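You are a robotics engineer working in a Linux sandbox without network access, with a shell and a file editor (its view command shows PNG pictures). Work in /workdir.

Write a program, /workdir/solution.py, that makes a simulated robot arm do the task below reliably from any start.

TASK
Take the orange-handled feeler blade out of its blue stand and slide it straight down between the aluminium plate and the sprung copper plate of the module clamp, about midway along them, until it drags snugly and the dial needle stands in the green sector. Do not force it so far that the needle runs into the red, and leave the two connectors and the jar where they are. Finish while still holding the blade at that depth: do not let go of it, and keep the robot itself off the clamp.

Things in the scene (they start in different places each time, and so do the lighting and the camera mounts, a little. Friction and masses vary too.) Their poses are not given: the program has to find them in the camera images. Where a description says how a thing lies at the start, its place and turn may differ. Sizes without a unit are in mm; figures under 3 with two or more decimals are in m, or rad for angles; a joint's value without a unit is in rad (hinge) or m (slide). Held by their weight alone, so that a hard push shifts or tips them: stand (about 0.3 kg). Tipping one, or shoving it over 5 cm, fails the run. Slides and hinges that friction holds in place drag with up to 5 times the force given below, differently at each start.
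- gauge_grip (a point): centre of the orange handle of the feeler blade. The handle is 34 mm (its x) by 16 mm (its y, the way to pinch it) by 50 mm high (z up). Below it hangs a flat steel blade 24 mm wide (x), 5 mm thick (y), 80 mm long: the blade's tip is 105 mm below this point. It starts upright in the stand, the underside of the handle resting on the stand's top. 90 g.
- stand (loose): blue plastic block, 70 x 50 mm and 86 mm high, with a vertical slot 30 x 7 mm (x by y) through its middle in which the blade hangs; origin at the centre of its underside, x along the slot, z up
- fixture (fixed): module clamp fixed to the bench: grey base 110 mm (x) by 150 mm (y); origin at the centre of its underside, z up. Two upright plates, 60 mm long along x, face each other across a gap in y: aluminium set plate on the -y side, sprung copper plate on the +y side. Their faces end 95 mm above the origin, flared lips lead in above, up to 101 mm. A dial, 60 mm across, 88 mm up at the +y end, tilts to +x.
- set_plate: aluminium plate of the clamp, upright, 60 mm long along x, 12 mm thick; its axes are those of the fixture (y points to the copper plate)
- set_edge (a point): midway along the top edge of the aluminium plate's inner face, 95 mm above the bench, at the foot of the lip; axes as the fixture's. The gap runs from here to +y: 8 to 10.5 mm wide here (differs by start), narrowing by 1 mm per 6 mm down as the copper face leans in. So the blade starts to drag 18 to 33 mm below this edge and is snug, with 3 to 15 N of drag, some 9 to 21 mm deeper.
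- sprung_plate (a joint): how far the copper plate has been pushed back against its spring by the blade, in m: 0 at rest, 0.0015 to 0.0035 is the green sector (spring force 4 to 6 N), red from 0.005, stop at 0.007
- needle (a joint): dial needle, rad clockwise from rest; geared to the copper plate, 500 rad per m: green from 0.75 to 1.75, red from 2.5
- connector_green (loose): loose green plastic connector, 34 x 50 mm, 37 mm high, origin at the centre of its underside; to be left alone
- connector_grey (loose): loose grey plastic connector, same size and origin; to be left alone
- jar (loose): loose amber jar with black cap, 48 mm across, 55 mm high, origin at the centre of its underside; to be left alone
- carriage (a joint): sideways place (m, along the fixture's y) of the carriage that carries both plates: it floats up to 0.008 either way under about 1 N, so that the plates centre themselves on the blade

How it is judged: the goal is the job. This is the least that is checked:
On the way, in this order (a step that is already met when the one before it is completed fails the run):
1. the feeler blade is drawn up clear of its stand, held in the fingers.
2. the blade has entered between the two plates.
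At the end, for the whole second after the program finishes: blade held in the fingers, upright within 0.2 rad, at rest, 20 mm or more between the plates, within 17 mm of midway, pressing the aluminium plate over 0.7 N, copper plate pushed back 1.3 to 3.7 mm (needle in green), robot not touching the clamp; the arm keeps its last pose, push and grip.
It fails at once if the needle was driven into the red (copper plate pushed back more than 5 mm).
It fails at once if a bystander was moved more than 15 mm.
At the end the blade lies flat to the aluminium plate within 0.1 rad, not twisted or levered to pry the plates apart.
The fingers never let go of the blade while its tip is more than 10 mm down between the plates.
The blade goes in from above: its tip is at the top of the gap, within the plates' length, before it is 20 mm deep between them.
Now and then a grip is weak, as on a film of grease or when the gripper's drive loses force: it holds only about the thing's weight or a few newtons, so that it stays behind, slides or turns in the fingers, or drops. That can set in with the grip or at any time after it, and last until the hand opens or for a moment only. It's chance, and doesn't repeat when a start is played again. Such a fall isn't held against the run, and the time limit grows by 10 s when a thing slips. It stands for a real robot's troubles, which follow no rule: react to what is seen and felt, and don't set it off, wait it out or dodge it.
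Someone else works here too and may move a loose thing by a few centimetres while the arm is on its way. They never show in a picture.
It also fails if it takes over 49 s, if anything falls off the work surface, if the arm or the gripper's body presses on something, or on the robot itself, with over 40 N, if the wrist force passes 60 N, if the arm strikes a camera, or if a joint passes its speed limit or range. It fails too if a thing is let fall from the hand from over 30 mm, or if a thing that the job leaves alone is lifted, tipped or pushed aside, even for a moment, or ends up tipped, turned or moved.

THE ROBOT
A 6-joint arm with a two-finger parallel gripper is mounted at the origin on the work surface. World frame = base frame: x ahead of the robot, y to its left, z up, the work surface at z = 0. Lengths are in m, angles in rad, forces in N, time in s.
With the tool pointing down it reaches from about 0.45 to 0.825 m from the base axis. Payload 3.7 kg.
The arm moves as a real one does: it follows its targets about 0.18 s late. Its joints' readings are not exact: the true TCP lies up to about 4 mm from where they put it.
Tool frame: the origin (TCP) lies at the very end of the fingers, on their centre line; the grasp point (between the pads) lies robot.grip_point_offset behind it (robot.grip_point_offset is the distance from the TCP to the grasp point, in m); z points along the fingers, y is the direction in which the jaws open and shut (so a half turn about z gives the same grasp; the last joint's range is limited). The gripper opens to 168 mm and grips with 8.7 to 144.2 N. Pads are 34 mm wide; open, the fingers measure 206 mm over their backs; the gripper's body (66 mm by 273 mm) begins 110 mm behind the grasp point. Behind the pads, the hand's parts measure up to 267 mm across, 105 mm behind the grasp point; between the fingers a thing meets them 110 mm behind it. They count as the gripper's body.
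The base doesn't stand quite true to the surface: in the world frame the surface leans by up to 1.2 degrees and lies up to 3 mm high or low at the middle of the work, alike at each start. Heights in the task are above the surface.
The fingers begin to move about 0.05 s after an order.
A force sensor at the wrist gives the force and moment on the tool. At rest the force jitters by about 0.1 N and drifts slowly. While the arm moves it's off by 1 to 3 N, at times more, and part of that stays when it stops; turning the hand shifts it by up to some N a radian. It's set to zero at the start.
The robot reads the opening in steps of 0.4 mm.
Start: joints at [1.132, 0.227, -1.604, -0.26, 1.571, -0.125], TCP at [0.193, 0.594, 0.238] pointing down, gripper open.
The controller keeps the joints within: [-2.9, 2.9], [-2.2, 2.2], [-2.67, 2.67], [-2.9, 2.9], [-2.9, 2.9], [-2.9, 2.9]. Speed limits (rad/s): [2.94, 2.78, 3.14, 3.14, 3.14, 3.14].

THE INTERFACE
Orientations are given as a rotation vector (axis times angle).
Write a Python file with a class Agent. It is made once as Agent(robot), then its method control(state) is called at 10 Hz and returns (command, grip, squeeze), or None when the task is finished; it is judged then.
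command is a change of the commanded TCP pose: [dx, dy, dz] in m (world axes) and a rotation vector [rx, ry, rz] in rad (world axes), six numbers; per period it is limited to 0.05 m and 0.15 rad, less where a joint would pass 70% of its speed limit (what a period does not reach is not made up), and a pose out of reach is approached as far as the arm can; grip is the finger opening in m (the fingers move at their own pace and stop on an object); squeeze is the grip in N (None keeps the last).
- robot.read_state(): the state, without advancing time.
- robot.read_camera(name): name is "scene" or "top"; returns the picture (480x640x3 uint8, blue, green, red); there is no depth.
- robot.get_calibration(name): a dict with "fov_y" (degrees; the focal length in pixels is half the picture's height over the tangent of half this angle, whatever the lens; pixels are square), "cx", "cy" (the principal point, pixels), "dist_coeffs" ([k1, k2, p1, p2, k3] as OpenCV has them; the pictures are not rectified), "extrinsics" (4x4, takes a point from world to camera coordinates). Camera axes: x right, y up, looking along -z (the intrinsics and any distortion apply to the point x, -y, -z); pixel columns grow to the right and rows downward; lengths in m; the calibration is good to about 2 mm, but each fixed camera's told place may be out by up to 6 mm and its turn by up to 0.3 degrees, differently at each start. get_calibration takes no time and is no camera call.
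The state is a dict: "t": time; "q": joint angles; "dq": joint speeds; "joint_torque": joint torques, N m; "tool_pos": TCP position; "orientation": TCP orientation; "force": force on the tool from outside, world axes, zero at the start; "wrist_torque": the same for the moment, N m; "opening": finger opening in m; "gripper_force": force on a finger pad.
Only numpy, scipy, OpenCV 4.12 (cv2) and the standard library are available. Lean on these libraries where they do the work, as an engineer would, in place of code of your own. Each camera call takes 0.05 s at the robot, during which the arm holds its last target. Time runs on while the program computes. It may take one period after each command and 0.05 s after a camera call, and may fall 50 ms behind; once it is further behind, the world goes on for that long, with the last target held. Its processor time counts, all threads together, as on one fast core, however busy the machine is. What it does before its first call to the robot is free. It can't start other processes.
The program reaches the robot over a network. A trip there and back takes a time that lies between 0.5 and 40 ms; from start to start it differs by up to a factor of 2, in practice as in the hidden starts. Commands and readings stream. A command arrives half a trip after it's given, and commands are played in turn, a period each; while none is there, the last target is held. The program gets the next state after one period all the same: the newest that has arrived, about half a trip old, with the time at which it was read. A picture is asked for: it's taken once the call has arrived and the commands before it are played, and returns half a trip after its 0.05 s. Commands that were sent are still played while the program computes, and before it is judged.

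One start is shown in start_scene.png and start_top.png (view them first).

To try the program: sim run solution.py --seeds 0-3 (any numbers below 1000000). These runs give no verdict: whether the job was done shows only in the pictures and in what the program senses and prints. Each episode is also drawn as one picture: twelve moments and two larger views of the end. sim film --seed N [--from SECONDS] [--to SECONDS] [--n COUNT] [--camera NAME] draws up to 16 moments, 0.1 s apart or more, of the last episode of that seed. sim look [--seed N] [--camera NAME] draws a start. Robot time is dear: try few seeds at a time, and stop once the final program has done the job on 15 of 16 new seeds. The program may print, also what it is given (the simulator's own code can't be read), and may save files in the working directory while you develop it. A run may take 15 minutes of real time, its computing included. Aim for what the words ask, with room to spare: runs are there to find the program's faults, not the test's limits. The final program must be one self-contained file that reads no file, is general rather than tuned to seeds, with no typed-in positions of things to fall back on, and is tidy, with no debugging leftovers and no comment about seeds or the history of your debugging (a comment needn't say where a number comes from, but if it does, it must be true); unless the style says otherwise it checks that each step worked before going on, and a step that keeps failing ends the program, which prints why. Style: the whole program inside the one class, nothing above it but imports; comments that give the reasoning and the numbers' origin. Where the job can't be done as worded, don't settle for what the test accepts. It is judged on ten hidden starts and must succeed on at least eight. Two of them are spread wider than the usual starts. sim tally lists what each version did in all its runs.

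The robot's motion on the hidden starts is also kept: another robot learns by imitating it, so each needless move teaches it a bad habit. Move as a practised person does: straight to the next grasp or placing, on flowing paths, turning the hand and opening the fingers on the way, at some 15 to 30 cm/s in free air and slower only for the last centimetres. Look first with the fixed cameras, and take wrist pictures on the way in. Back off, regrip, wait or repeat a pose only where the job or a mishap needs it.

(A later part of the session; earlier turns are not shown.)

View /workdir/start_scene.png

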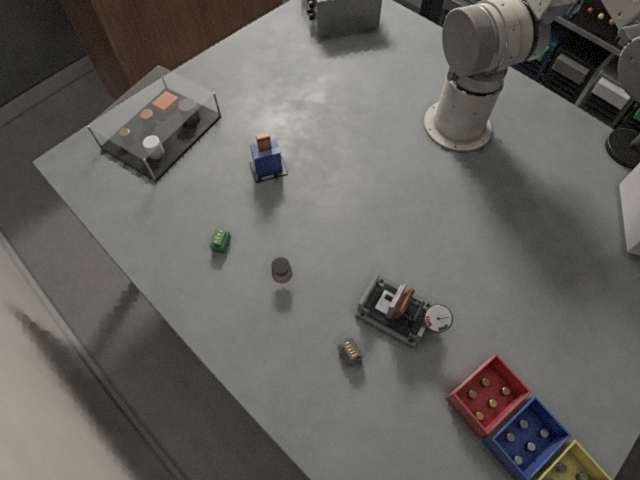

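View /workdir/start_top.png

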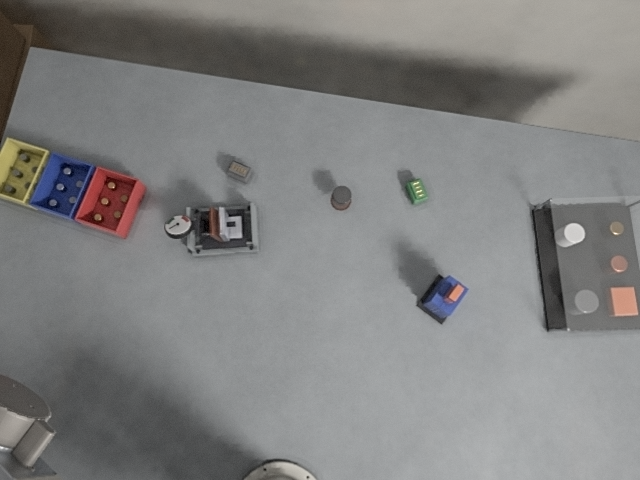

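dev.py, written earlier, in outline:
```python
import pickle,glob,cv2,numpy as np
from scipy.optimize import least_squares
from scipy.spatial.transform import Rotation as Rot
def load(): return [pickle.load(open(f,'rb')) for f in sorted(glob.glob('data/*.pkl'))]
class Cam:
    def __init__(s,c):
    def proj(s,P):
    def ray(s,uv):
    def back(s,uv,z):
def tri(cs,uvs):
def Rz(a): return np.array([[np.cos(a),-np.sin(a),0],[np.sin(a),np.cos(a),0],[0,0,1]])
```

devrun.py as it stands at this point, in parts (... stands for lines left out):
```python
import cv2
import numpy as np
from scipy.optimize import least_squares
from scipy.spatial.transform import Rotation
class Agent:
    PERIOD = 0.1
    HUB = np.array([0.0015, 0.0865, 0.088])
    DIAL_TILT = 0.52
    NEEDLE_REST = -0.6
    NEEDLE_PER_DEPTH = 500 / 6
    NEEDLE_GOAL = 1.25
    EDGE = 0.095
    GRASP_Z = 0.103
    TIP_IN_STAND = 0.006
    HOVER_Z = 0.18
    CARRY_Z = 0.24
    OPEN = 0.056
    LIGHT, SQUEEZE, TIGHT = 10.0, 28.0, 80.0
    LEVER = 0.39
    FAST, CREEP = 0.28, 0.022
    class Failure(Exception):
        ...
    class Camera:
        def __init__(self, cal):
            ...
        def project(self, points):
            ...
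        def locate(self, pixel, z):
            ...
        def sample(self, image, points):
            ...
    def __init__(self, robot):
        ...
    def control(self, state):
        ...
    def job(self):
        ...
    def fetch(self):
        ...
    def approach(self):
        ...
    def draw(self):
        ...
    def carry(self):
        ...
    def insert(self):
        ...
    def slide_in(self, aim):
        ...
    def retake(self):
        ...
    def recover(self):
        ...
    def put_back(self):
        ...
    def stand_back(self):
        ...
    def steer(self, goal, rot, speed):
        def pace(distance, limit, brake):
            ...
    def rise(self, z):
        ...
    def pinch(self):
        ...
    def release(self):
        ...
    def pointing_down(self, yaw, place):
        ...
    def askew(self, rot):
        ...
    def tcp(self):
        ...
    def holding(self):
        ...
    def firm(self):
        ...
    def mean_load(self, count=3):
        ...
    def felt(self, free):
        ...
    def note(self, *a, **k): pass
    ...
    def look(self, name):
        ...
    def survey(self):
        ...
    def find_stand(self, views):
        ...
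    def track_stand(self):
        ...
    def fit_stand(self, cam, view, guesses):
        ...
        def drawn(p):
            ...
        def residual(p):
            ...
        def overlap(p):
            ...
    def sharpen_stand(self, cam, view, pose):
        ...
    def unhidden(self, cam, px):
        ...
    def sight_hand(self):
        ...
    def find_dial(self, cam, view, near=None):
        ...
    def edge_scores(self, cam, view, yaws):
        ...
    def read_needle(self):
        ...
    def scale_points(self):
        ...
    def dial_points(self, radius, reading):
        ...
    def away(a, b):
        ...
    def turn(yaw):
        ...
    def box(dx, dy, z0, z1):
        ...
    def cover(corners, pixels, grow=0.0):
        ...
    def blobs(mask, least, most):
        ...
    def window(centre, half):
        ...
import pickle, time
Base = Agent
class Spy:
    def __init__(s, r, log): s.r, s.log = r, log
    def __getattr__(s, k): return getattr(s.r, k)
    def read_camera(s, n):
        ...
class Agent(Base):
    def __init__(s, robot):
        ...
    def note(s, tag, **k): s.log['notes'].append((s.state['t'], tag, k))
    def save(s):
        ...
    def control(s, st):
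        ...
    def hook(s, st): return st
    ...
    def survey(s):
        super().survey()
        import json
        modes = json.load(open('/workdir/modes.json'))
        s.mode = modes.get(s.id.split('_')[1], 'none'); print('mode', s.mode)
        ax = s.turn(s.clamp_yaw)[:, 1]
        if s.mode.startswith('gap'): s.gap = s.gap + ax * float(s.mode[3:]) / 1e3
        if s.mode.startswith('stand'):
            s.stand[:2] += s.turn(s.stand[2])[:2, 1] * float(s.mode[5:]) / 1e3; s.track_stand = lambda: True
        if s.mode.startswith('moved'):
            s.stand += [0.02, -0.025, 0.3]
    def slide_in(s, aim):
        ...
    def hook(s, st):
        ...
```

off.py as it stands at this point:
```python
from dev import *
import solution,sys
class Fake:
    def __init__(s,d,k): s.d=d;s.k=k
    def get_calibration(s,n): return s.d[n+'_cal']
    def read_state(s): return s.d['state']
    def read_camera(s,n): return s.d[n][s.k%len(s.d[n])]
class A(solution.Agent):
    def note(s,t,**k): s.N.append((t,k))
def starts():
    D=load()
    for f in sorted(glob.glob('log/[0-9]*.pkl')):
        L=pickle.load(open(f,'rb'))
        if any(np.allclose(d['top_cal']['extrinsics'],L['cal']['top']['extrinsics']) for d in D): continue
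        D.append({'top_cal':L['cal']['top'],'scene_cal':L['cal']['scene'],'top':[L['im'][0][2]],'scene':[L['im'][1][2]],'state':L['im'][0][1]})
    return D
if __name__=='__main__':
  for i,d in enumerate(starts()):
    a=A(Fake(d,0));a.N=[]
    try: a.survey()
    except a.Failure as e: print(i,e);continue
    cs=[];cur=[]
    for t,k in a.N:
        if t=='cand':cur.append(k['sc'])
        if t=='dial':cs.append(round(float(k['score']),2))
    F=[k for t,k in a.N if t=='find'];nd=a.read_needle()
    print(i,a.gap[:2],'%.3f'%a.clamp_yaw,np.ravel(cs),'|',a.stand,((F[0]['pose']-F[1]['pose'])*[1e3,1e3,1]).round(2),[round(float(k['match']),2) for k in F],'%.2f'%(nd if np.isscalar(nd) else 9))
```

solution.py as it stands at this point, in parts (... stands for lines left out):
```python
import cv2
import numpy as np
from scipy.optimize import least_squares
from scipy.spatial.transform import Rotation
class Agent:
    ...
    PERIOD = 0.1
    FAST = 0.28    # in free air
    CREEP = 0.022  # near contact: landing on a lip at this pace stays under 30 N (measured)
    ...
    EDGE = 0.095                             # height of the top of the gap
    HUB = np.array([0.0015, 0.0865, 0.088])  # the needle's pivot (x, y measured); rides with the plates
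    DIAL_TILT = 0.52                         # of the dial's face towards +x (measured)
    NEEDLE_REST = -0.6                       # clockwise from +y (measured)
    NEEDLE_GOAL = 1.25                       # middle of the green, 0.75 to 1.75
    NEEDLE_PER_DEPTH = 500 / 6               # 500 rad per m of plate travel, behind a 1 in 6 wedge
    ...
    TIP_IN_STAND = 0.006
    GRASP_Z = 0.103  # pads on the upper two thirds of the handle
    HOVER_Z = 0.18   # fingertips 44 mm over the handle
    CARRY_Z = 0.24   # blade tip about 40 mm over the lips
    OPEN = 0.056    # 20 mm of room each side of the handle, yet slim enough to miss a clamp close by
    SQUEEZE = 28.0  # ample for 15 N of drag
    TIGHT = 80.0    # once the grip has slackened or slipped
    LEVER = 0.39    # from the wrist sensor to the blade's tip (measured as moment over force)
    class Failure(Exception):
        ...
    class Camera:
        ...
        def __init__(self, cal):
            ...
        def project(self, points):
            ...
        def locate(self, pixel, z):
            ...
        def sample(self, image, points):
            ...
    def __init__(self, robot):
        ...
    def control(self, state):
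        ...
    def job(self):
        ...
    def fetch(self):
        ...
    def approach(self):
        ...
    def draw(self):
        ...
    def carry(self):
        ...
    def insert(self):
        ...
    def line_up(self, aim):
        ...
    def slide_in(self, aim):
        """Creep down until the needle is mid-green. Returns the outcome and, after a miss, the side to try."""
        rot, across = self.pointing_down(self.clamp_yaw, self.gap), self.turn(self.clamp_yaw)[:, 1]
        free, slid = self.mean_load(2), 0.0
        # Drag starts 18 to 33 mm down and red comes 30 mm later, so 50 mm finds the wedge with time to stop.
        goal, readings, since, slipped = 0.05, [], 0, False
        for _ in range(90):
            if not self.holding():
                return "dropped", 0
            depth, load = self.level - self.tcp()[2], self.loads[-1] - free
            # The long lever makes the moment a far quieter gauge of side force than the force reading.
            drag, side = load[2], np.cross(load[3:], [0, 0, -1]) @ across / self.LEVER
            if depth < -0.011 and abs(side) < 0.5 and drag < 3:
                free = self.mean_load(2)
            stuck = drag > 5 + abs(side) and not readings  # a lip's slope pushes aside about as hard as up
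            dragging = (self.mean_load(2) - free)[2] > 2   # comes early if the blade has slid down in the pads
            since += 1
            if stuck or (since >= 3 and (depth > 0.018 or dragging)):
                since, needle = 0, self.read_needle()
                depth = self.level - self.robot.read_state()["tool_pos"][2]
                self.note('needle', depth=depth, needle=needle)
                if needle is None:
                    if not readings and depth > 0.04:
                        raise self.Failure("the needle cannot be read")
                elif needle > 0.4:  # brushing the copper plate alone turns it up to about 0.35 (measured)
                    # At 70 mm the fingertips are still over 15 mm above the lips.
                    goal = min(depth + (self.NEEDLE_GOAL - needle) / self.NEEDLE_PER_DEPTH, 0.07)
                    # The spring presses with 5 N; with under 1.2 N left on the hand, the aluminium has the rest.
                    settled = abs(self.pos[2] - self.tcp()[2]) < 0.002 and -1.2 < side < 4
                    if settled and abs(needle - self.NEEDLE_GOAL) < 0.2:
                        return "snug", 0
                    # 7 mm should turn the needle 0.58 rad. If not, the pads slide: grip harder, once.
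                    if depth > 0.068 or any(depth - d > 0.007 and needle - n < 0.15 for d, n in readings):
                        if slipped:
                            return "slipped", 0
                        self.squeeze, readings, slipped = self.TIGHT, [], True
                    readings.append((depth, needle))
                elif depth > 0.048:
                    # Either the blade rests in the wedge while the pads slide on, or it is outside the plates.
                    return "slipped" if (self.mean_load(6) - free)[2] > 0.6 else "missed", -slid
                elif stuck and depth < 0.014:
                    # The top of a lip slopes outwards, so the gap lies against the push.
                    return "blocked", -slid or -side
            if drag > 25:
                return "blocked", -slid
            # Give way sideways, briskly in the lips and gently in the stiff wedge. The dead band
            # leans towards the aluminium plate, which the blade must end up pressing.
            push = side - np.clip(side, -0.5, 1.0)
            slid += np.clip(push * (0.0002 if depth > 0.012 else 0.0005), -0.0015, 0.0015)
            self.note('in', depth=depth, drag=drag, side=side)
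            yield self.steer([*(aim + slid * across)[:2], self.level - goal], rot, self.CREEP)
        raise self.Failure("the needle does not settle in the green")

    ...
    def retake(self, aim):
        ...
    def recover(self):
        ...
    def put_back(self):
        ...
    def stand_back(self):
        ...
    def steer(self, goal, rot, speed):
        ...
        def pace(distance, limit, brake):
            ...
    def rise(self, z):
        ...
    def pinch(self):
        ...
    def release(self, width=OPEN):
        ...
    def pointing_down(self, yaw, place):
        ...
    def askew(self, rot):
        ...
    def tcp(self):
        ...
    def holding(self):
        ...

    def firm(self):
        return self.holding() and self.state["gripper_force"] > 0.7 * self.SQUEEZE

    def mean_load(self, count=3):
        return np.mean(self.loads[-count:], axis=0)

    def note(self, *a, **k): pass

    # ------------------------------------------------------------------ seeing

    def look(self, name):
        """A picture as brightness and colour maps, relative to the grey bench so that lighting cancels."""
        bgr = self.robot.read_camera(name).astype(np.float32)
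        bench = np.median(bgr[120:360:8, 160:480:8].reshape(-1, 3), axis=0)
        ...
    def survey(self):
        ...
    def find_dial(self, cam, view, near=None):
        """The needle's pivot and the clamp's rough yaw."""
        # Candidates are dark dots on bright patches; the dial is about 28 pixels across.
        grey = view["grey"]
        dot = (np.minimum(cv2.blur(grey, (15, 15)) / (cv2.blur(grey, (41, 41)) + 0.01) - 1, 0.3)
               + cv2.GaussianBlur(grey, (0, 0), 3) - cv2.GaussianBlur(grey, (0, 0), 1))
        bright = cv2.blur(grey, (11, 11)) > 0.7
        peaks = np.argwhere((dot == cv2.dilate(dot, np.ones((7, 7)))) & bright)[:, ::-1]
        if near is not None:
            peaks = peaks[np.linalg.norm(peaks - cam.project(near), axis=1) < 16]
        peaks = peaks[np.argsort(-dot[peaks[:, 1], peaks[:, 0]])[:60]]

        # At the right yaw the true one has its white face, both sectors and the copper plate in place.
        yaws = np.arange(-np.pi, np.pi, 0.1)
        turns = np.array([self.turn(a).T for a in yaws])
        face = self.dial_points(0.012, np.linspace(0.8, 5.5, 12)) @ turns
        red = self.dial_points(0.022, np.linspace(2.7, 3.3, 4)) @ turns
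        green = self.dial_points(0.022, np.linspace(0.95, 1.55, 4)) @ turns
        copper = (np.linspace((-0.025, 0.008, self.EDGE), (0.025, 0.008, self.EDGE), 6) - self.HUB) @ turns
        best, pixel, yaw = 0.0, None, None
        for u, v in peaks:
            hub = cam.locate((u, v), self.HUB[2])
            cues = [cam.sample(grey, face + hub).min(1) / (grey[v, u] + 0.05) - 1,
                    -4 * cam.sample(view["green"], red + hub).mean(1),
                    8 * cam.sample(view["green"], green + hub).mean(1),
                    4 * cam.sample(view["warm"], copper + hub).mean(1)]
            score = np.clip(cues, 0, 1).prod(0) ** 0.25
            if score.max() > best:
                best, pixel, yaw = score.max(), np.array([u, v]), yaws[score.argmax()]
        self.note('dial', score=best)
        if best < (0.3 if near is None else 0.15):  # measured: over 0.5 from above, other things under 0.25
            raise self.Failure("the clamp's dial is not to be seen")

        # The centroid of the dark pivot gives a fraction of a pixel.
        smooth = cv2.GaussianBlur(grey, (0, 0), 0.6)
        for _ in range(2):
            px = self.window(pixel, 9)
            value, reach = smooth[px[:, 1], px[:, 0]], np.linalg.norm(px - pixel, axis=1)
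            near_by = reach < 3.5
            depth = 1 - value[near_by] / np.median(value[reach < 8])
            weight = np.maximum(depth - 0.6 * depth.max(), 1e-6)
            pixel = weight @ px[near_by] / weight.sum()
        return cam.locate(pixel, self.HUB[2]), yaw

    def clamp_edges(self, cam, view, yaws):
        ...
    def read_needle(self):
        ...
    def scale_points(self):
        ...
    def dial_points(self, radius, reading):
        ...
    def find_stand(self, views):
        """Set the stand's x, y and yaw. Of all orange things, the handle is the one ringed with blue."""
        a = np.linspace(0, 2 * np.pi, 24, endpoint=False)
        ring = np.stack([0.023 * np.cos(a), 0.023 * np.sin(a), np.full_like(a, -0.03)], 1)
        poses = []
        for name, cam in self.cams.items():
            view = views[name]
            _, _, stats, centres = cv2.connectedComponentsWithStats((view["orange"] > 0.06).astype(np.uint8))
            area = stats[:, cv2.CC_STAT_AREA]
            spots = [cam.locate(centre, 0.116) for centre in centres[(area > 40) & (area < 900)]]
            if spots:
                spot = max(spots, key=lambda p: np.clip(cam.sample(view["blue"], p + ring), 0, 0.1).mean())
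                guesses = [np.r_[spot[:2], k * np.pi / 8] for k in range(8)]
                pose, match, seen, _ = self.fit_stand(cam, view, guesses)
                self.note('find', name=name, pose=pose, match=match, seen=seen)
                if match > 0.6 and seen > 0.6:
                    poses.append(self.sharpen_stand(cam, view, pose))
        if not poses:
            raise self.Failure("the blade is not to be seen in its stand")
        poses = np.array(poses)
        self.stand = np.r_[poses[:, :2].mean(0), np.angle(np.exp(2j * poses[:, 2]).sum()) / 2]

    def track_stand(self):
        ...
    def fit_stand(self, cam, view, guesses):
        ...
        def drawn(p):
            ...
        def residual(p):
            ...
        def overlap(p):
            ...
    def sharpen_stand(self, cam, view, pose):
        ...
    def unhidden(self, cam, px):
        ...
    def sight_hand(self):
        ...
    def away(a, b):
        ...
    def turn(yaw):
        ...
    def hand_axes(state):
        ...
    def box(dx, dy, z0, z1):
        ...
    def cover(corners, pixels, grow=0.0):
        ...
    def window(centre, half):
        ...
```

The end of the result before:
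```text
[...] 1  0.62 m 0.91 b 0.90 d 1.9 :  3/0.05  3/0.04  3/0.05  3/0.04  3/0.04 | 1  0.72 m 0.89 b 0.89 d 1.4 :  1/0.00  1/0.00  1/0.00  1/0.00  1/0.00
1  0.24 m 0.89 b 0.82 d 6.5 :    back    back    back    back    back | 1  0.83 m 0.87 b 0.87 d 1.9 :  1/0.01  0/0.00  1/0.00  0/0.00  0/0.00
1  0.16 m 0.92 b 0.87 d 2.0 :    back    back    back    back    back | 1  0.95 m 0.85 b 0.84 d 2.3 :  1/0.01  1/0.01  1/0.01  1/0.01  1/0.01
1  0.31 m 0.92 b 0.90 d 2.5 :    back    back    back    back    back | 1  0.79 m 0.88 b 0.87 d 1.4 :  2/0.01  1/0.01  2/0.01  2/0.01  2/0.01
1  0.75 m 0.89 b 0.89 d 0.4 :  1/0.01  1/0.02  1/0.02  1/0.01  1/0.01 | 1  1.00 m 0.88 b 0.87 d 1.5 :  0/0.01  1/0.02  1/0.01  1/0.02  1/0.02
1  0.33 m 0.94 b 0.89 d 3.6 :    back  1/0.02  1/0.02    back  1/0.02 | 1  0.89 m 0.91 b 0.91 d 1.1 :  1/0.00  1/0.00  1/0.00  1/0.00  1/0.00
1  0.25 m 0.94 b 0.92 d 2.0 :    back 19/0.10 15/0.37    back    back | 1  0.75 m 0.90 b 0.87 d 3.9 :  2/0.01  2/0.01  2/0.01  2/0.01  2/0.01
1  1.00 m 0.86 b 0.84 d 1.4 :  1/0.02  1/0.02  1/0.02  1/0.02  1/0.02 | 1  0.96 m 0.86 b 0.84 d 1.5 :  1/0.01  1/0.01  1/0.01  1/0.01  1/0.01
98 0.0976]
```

```bash
cd /workdir; python3 - <<'E'
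s=open('src.py').read()
def rep(a,b):
    global s
    assert a in s,a
    s=s.replace(a,b)
rep("""        a = np.linspace(0, 2 * np.pi, 24, endpoint=False)
        ring = np.stack([0.023 * np.cos(a), 0.023 * np.sin(a), np.full_like(a, -0.03)], 1)
""","""        rings = np.array([[0.023 * np.cos(a), 0.023 * np.sin(a), -below]  # on the block's top and halfway down
                          for a in np.linspace(0, 2 * np.pi, 24, endpoint=False) for below in (0.03, 0.075)])
""")
rep("p + ring)","p + rings)")
rep("""                    readings.append((depth, needle))""","""                    if side > -1.2:
                        readings.append((depth, needle))""")
open('src.py','w').write(s)
E
cat > mk.sh <<'E'
python3 - <<'P'
import re
s=open('src.py').read().replace("    def note(self, *a, **k): pass\n\n","")
open('solution.py','w').write(''.join(l for l in s.splitlines(True) if 'self.note(' not in l))
P
E
sed -i 's/^import solution,sys/import src as solution,sys/' off.py; python3 off.py | awk '{print $(NF-2),$(NF-1)}' | sort | tr '\n' ' '
cat > extra3.txt <<'E'
    def survey(s):
        super().survey()
        import json
        s.mode = json.load(open('/workdir/modes.json')).get(s.id.split('_')[1], 'none'); print('mode', s.mode); s.weak = 0
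        if s.mode == 'late': s.true = s.stand.copy()
    def track_stand(s):
        if s.mode == 'late' and not s.weak:
            s.weak = 2; s.stand = s.true + [0.02, -0.025, 0.2]; return True
        return super().track_stand()
    def control(s, st):
        m = getattr(s, 'mode', ''); ph = getattr(s, 'phase', '')
        if m and s.weak == 0:
            if m == 'stay' and ph == 'draw': s.weak = 1
            if m in ('slide', 'leave') and 'slide_in' in ph and any(g == 'needle' and (k['needle'] or 0) > .15 for t, g, k in s.log['notes']): s.weak = 1
        if m and s.weak == 1:
            if m == 'stay' and st['tool_pos'][2] > .135: s.weak = 2
            if m == 'slide' and 'rise' in ph: s.weak = 2
            if m == 'leave' and 'rise' in ph and st['tool_pos'][2] > .19: s.weak = 2
        if m and s.weak == 1: st = dict(st, gripper_force=28.)
        out = Agent0.control(s, st)
        if out and m and s.weak == 1: out = (out[0], 0.017, out[2])
        return out
E
(cat src.py wrap.txt; echo; echo "Agent0 = Agent"; echo "class Agent(Agent0):"; cat extra3.txt) > devrun.py
echo '{"2102":"stay","4508":"slide","6540":"leave","949":"slide","6866":"late"}' > modes.json
sim run devrun.py --seeds 0-2,5,6,48 | grep -v drawn | grep -v printed | sed 's/peaks.*: {/{/'
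```

```text
[0.36, 0.85] [0.75, 0.83] [0.75, 0.85] [0.75, 0.87] [0.77, 0.82] [0.77, 0.83] [0.78, 0.87] [0.78, 0.87] [0.78, 0.88] [0.78, 0.88] [0.79, 0.85] [0.79, 0.87] [0.79, 0.87] [0.79, 0.87] [0.79, 0.89] [0.8, 0.84] [0.8, 0.86] [0.8, 0.86] [0.8, 0.88] [0.81, 0.81] [0.81, 0.84] [0.81, 0.86] [0.81, 0.87] [0.81, 0.87] [0.81, 0.88] [0.81, 0.89] [0.82, 0.87] [0.82, 0.88] [0.82, 0.89] [0.82, 0.89] [0.82, 0.89] [0.82, 0.9] [0.83, 0.82] [0.83, 0.87] [0.83, 0.87] [0.83, 0.87] [0.84, 0.87] [0.84, 0.88] [0.85, 0.86] [0.85, 0.89] seed 0: ran (15.3 s, 0.07 s of it while the program computed)
  {'wrist_N': 6.11, 'joint_speed': 0.32}
    22522_2102
    mode stay
    The blade slid out of the fingers.
    end needle 1.23 depth 45.9 side 1.5 drag 4.1 gf 28
seed 1: ran (26.71 s, 0.07 s of it while the program computed)
  {'wrist_N': 3.84, 'joint_speed': 0.36}
    22522_4508
    mode slide
    Sliding in stopped: slipped
    The grip is weak: putting the blade back to grip it afresh.
    end needle 1.30 depth 36.7 side 0.5 drag 2.7 gf 28
seed 2: ran (20.12 s, 0.07 s of it while the program computed)
  {'wrist_N': 3.86, 'joint_speed': 0.23}
    22522_6540
    mode leave
    Sliding in stopped: slipped
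    end needle 1.28 depth 35.5 side -0.1 drag 2.4 gf 28
seed 5: ran (13.89 s, 0.16 s of it while the program computed)
  {'wrist_N': 4.51, 'joint_speed': 0.28}
    22522_6866
    mode late
    The stand is not where it was, and the hand hides it.
    end needle 1.28 depth 36.8 side 1.1 drag 2.5 gf 28
seed 6: ran (12.78 s, 0.06 s of it while the program computed)
  {'wrist_N': 5.82, 'joint_speed': 0.21}
    22536_949
    mode slide
    end needle 1.08 depth 44.1 side 1.3 drag 3.4 gf 28
seed 48: ran (13.65 s, 0.07 s of it while the program computed)
  {'wrist_N': 3.43, 'joint_speed': 0.17}
    22537_2126
    mode none
    end needle 1.40 depth 41.3 side 0.6 drag 3.1 gf 28
6 run
```

```bash
cd /workdir; python3 - <<'E'
s=open('src.py').read()
a=s.index("            if spots:\n");b=s.index("        if not poses:")
s=s[:a]+'''            spots.sort(key=lambda p: -np.clip(cam.sample(view["blue"], p + rings), 0, 0.1).mean())
            for spot in spots[:3]:
                guesses = [np.r_[spot[:2], k * np.pi / 8] for k in range(8)]
                pose, match, seen, _ = self.fit_stand(cam, view, guesses)
                if match > 0.6 and seen > 0.6:
                    self.note('find', name=name, pose=pose, match=match, seen=seen)
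                    poses.append(self.sharpen_stand(cam, view, pose))
                    break
'''+s[b:]
s=s.replace("Of all orange things, the handle is the one ringed with blue.","Of all orange things, those ringed with blue are tried first.")
open('src.py','w').write(s)
E
python3 off.py | awk '{print $(NF-2),$(NF-1)}' | sort | head -3
cat > occ.py <<'E'
from off import *
D=load();rng=np.random.default_rng(1);a=A(Fake(D[0],0));R=[]
for i in range(3000):
    c=a.Camera(D[i%16]['scene_cal']);g=np.array([rng.uniform(.42,.68),rng.uniform(-.32,.32),0]);y=rng.uniform(-.8,.8);M=a.turn(y);o=[]
    for z,ang in((.165,.5),(.15,1.25)):
        P=(a.dial_points(np.linspace(.007,.018,8),ang+np.array([[-.35],[0],[.35]])).reshape(-1,3)+a.HUB)@M.T+g
        o.append(a.cover(c.project(a.box(.066,.273,.1215,.265)@M.T+g+[0,0,z]),c.project(P)).mean())
    R.append([*g[:2],y,*o])
R=np.array(R);bad=R[:,3:].max(1)>.25;print(bad.mean(),R[bad].min(0),R[bad].max(0), (bad&(abs(R[:,2])<.55)).mean())
for f in sorted(glob.glob('log/22*.pkl')):
    L=pickle.load(open(f,'rb'));I=[k for t,g,k in L['notes'] if g=='in'];n=[k for t,g,k in L['notes'] if g=='needle']
    if not n or len(I)>40: continue
    d=np.array([[k['depth'],k['drag'],k['side']] for k in I]);e=d[:,1]-.5*np.abs(np.minimum(d[:,2],0));m=(e[1:]+e[:-1])/2;j=np.nonzero((m>1.4)&(d[1:,0]>.012))[0]
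    print(round((n[-1]['depth']+(1.25-n[-1]['needle'])/83-d[1+j[0],0])*1e3,1) if len(j) else None,end=' ')
E
python3 occ.py
```

```text
[0.75, 0.83]
[0.75, 0.85]
[0.75, 0.87]
Traceback (most recent call last):
  File "/workdir/occ.py", line 9, in <module>
    R=np.array(R);bad=R[:,3:].max(1)>.25;print(bad.mean(),R[bad].min(0),R[bad].max(0), (bad&(abs(R[:,2])<.55)).mean())
                                                          ~~~~~~~~~~^^^
ValueError: zero-size array to reduction operation minimum which has no identity
```

```bash
cd /workdir; python3 - <<'E'
s=open('src.py').read()
s=s.replace('''                        return "snug", 0''','''                        print(f"Snug: needle {needle:.2f} rad, {depth * 1e3:.0f} mm deep, side force {side:.1f} N.")
                        return "snug", 0''')
open('src.py','w').write(s)
E
sh mk.sh; grep -c note solution.py; awk 'length>120' solution.py; sim run solution.py --seeds 100-107 | grep -v printed | sed 's/peaks.*: {/{/'; sim run solution.py --seeds 108-115 | grep -v printed | sed 's/peaks.*: {/{/'
```

```text
0
seed 100: ran (12.77 s)
  {'wrist_N': 3.35, 'joint_speed': 0.24}
    Snug: needle 1.35 rad, 43 mm deep, side force 0.2 N.
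seed 101: ran (10.67 s, 0.05 s of it while the program computed)
  {'wrist_N': 7.21, 'joint_speed': 0.21}
    Snug: needle 1.28 rad, 38 mm deep, side force 1.5 N.
seed 102: ran (12.38 s, 0.05 s of it while the program computed)
  {'wrist_N': 6.1, 'joint_speed': 0.35}
    Snug: needle 1.23 rad, 48 mm deep, side force 0.9 N.
seed 103: ran (10.87 s, 0.05 s of it while the program computed)
  {'wrist_N': 4.15, 'joint_speed': 0.22}
    Snug: needle 1.25 rad, 38 mm deep, side force -1.1 N.
seed 104: ran (12.32 s)
  {'wrist_N': 4.37, 'joint_speed': 0.21}
    Snug: needle 1.30 rad, 48 mm deep, side force -0.0 N.
seed 105: ran (11.97 s, 0.05 s of it while the program computed)
  {'wrist_N': 7.27, 'joint_speed': 0.23}
    Snug: needle 1.20 rad, 39 mm deep, side force 1.3 N.
seed 106: ran (11.14 s, 0.06 s of it while the program computed)
  {'wrist_N': 5.37, 'joint_speed': 0.21}
    Snug: needle 1.28 rad, 44 mm deep, side force -0.3 N.
seed 107: ran (12.58 s, 0.05 s of it while the program computed)
  {'wrist_N': 3.41, 'joint_speed': 0.18}
    Snug: needle 1.33 rad, 35 mm deep, side force 0.2 N.
seed 100 drawn, picture: /workdir/pics/film_86_100.png
seed 101 drawn, picture: /workdir/pics/film_86_101.png
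seed 102 drawn, picture: /workdir/pics/film_86_102.png
seed 103 drawn, picture: /workdir/pics/film_86_103.png
seed 104 drawn, picture: /workdir/pics/film_86_104.png
seed 105 drawn, picture: /workdir/pics/film_86_105.png
seed 106 drawn, picture: /workdir/pics/film_86_106.png
seed 107 drawn, picture: /workdir/pics/film_86_107.png
8 run
seed 108: ran (12.77 s, 0.05 s of it while the program computed)
  {'wrist_N': 3.66, 'joint_speed': 0.23}
    Snug: needle 1.33 rad, 44 mm deep, side force 0.2 N.
seed 109: ran (10.62 s)
  {'wrist_N': 7.01, 'joint_speed': 0.23}
    Snug: needle 1.30 rad, 40 mm deep, side force -1.1 N.
seed 110: ran (15.27 s, 0.05 s of it while the program computed)
  {'wrist_N': 5.6, 'joint_speed': 0.23}
    The grip is weak: putting the blade back to grip it afresh.
    Snug: needle 1.43 rad, 35 mm deep, side force 0.8 N.
seed 111: ran (11.12 s)
  {'wrist_N': 3.37, 'joint_speed': 0.24}
    Snug: needle 1.33 rad, 36 mm deep, side force 0.6 N.
seed 112: ran (11.82 s)
  {'wrist_N': 6.83, 'joint_speed': 0.26}
    Snug: needle 1.35 rad, 49 mm deep, side force 1.0 N.
seed 113: ran (11.08 s)
  {'wrist_N': 5.61, 'joint_speed': 0.23}
    Snug: needle 1.18 rad, 39 mm deep, side force -0.4 N.
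seed 114: ran (11.17 s, 0.05 s of it while the program computed)
  {'wrist_N': 6.26, 'joint_speed': 0.2}
    Snug: needle 1.23 rad, 38 mm deep, side force 1.7 N.
seed 115: ran (11.22 s, 0.05 s of it while the program computed)
  {'wrist_N': 4.48, 'joint_speed': 0.27}
    Snug: needle 1.25 rad, 37 mm deep, side force 1.2 N.
seed 108 drawn, picture: /workdir/pics/film_94_108.png
seed 109 drawn, picture: /workdir/pics/film_94_109.png
seed 110 drawn, picture: /workdir/pics/film_94_110.png
seed 111 drawn, picture: /workdir/pics/film_94_111.png
seed 112 drawn, picture: /workdir/pics/film_94_112.png
seed 113 drawn, picture: /workdir/pics/film_94_113.png
seed 114 drawn, picture: /workdir/pics/film_94_114.png
seed 115 drawn, picture: /workdir/pics/film_94_115.png
8 run
```

```bash
cd /workdir; sim tally | tail -8; python3 - <<'E'
import cv2,numpy as np,glob
o=[cv2.imread(glob.glob(f'pics/film_*_{s}.png')[0])[675:,600:][40:400,120:480] for s in range(100,116)]
o=[cv2.resize(i,None,fx=1.35,fy=1.35,interpolation=cv2.INTER_CUBIC) for i in o]
cv2.imwrite('pics/v.png',np.vstack([np.hstack(o[i:i+4]) for i in range(0,16,4)]))
E
python3 - <<'E'
from dev import *
for f in sorted(glob.glob('log/22[2-9]*.pkl')):
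    L=pickle.load(open(f,'rb'));V=L['vars'];r=[k for t,g,k in L['notes'] if g=='read']
    if r: print(round(((L['st'][-1][1]['tool_pos']-V['aim'])@Rz(V['clamp_yaw'])[:,1]-r[-1]['shift'])*1e3+2.1,1),end=' ')
E
```

View /workdir/pics/v.png

View /workdir/pics/film_94_110.png

```text
version 4, devrun.py: 4 runs, on seeds 0-3; peak wrist force 6 N, highest fall 0 mm, largest shift of a thing to be left alone 6 mm
version 5, devrun.py: 8 runs, on seeds 4-11; peak wrist force 8 N, highest fall 0 mm, largest shift of a thing to be left alone 2 mm
version 6, devrun.py: 6 runs, on seeds 0-3,5-6; peak wrist force 35 N, highest fall 0 mm, largest shift of a thing to be left alone 12 mm
version 7, devrun.py: 12 runs, on seeds 20-31; peak wrist force 31 N, highest fall 0 mm, largest shift of a thing to be left alone 8 mm
version 8, devrun.py: 7 runs, on seeds 0-2,6,20,24-25; peak wrist force 27 N, highest fall 0 mm, largest shift of a thing to be left alone 6 mm
version 9, devrun.py: 15 runs, on seeds 0,2,6,40-51; peak wrist force 26 N, highest fall 0 mm, largest shift of a thing to be left alone 5 mm
version 10, devrun.py: 6 runs, on seeds 0-2,5-6,48; peak wrist force 6 N, highest fall 5 mm, largest shift of a thing to be left alone 7 mm
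version 11, solution.py as it stands: 16 runs, on seeds 100-115; peak wrist force 7 N, highest fall 0 mm, largest shift of a thing to be left alone 5 mm
-0.1 -11.9 -394.9 15.2 1.8 1.5 2.2 2.3 0.0 1.7 -0.7 1.7 2.2 4.1 -1.9 3.0 1.6 3.9 2.6 2.6
```

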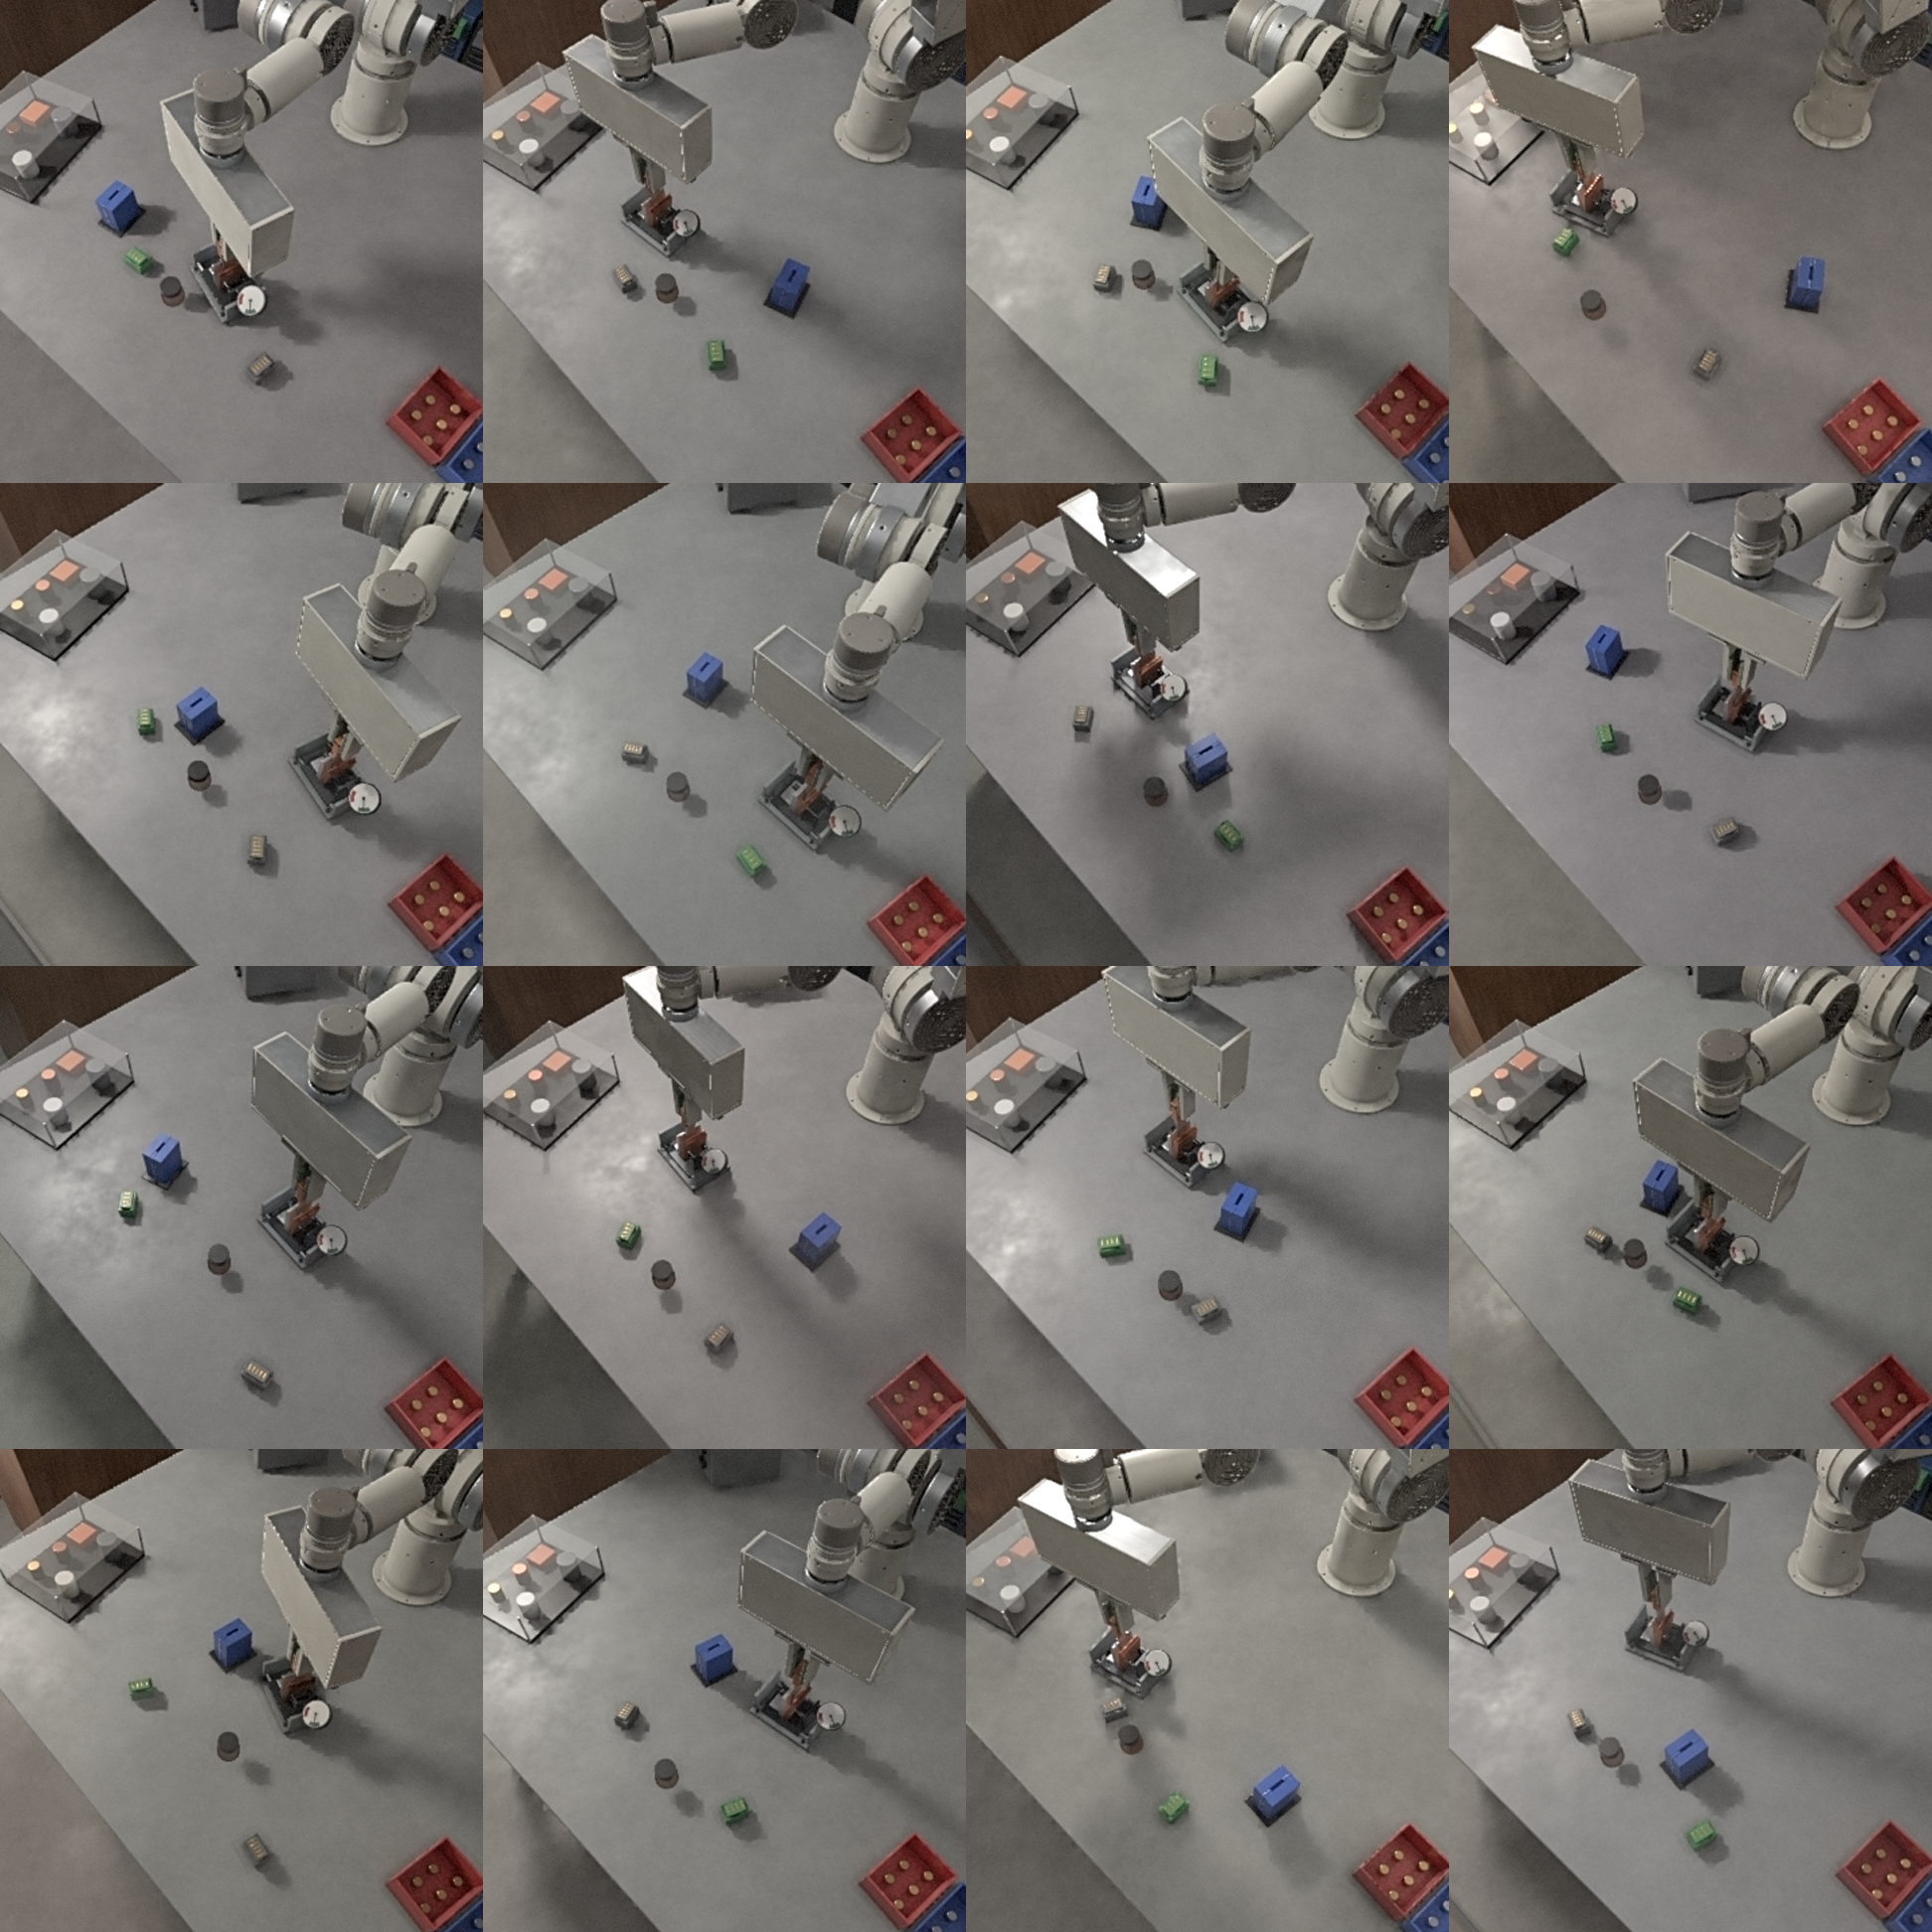

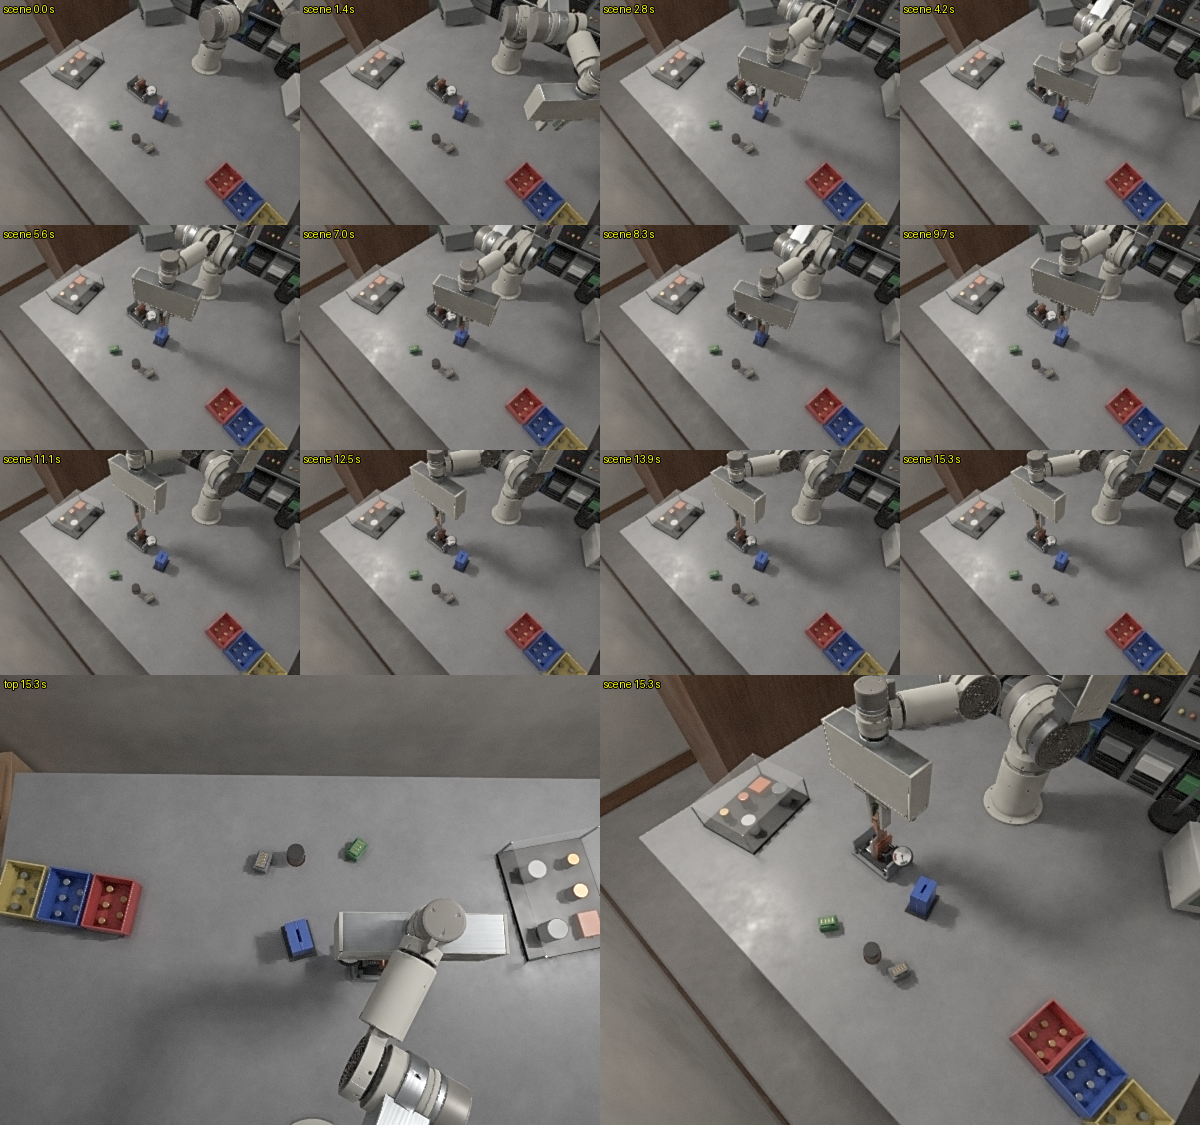

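```bash
cd /workdir; python3 - <<'E'
from off import *
for f in sorted(glob.glob('log/222*.pkl')):
    L=pickle.load(open(f,'rb'))
    if not any(g=='needle' for t,g,k in L['notes']): continue
    sc=[x for x in L['im'] if x[0]=='scene'];d={'top_cal':L['cal']['top'],'scene_cal':L['cal']['scene'],'top':[L['im'][0][2]],'scene':[sc[0][2]],'state':sc[0][1]}
    a=A(Fake(d,0));a.N=[];a.survey();c=a.cams['scene'];v0=a.look('scene');d['scene']=[sc[-1][2]];v1=a.look('scene')
    p=[a.sharpen_stand(c,v,a.stand) for v in(v0,v1)];p=[a.sharpen_stand(c,v,q) for v,q in zip((v0,v1),p)]
    def green(v):
        n,l,s,ce=cv2.connectedComponentsWithStats((v['green']>.06).astype(np.uint8));k=1+np.argmax(s[1:,4]*(ce[1:,0]<450));return c.locate(ce[k],.02)
    print('stand %.1f mm, green connector %.1f mm'%(a.away(*p)*1e3,a.away(green(v0),green(v1))*1e3))
E
cp solution.py ran.py; sed -i 's/# measured: over 0.5 from above, other things under 0.25/# measured: about 0.55 from above, other things under 0.25/' solution.py
python3 -c "
import ast;print('same code:',ast.dump(ast.parse(open('ran.py').read()))==ast.dump(ast.parse(open('solution.py').read())))"; sim run solution.py --seeds 116 | grep -v drawn; grep -nE "open\(|pickle|seed" solution.py; wc -l solution.py
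```

```text
stand 0.7 mm, green connector 201.6 mm
stand 0.0 mm, green connector 0.5 mm
stand 4.0 mm, green connector 0.6 mm
stand 0.7 mm, green connector 0.2 mm
stand 3.0 mm, green connector 0.5 mm
stand 1.5 mm, green connector 0.3 mm
stand 2.0 mm, green connector 0.6 mm
stand 2.5 mm, green connector 0.4 mm
stand 2.5 mm, green connector 26.7 mm
stand 1.0 mm, green connector 0.2 mm
stand 2.5 mm, green connector 146.0 mm
stand 1.0 mm, green connector 0.9 mm
stand 1.1 mm, green connector 0.3 mm
stand 4.0 mm, green connector 211.8 mm
same code: True
seed 116: ran (12.37 s, 0.05 s of it while the program computed)
  peaks (forces smoothed over 0.04 s; joint_speed as a share of its limit): {'wrist_N': 3.11, 'joint_speed': 0.19}
  printed:
    Snug: needle 1.25 rad, 48 mm deep, side force 1.1 N.
1 run
683 solution.py
```

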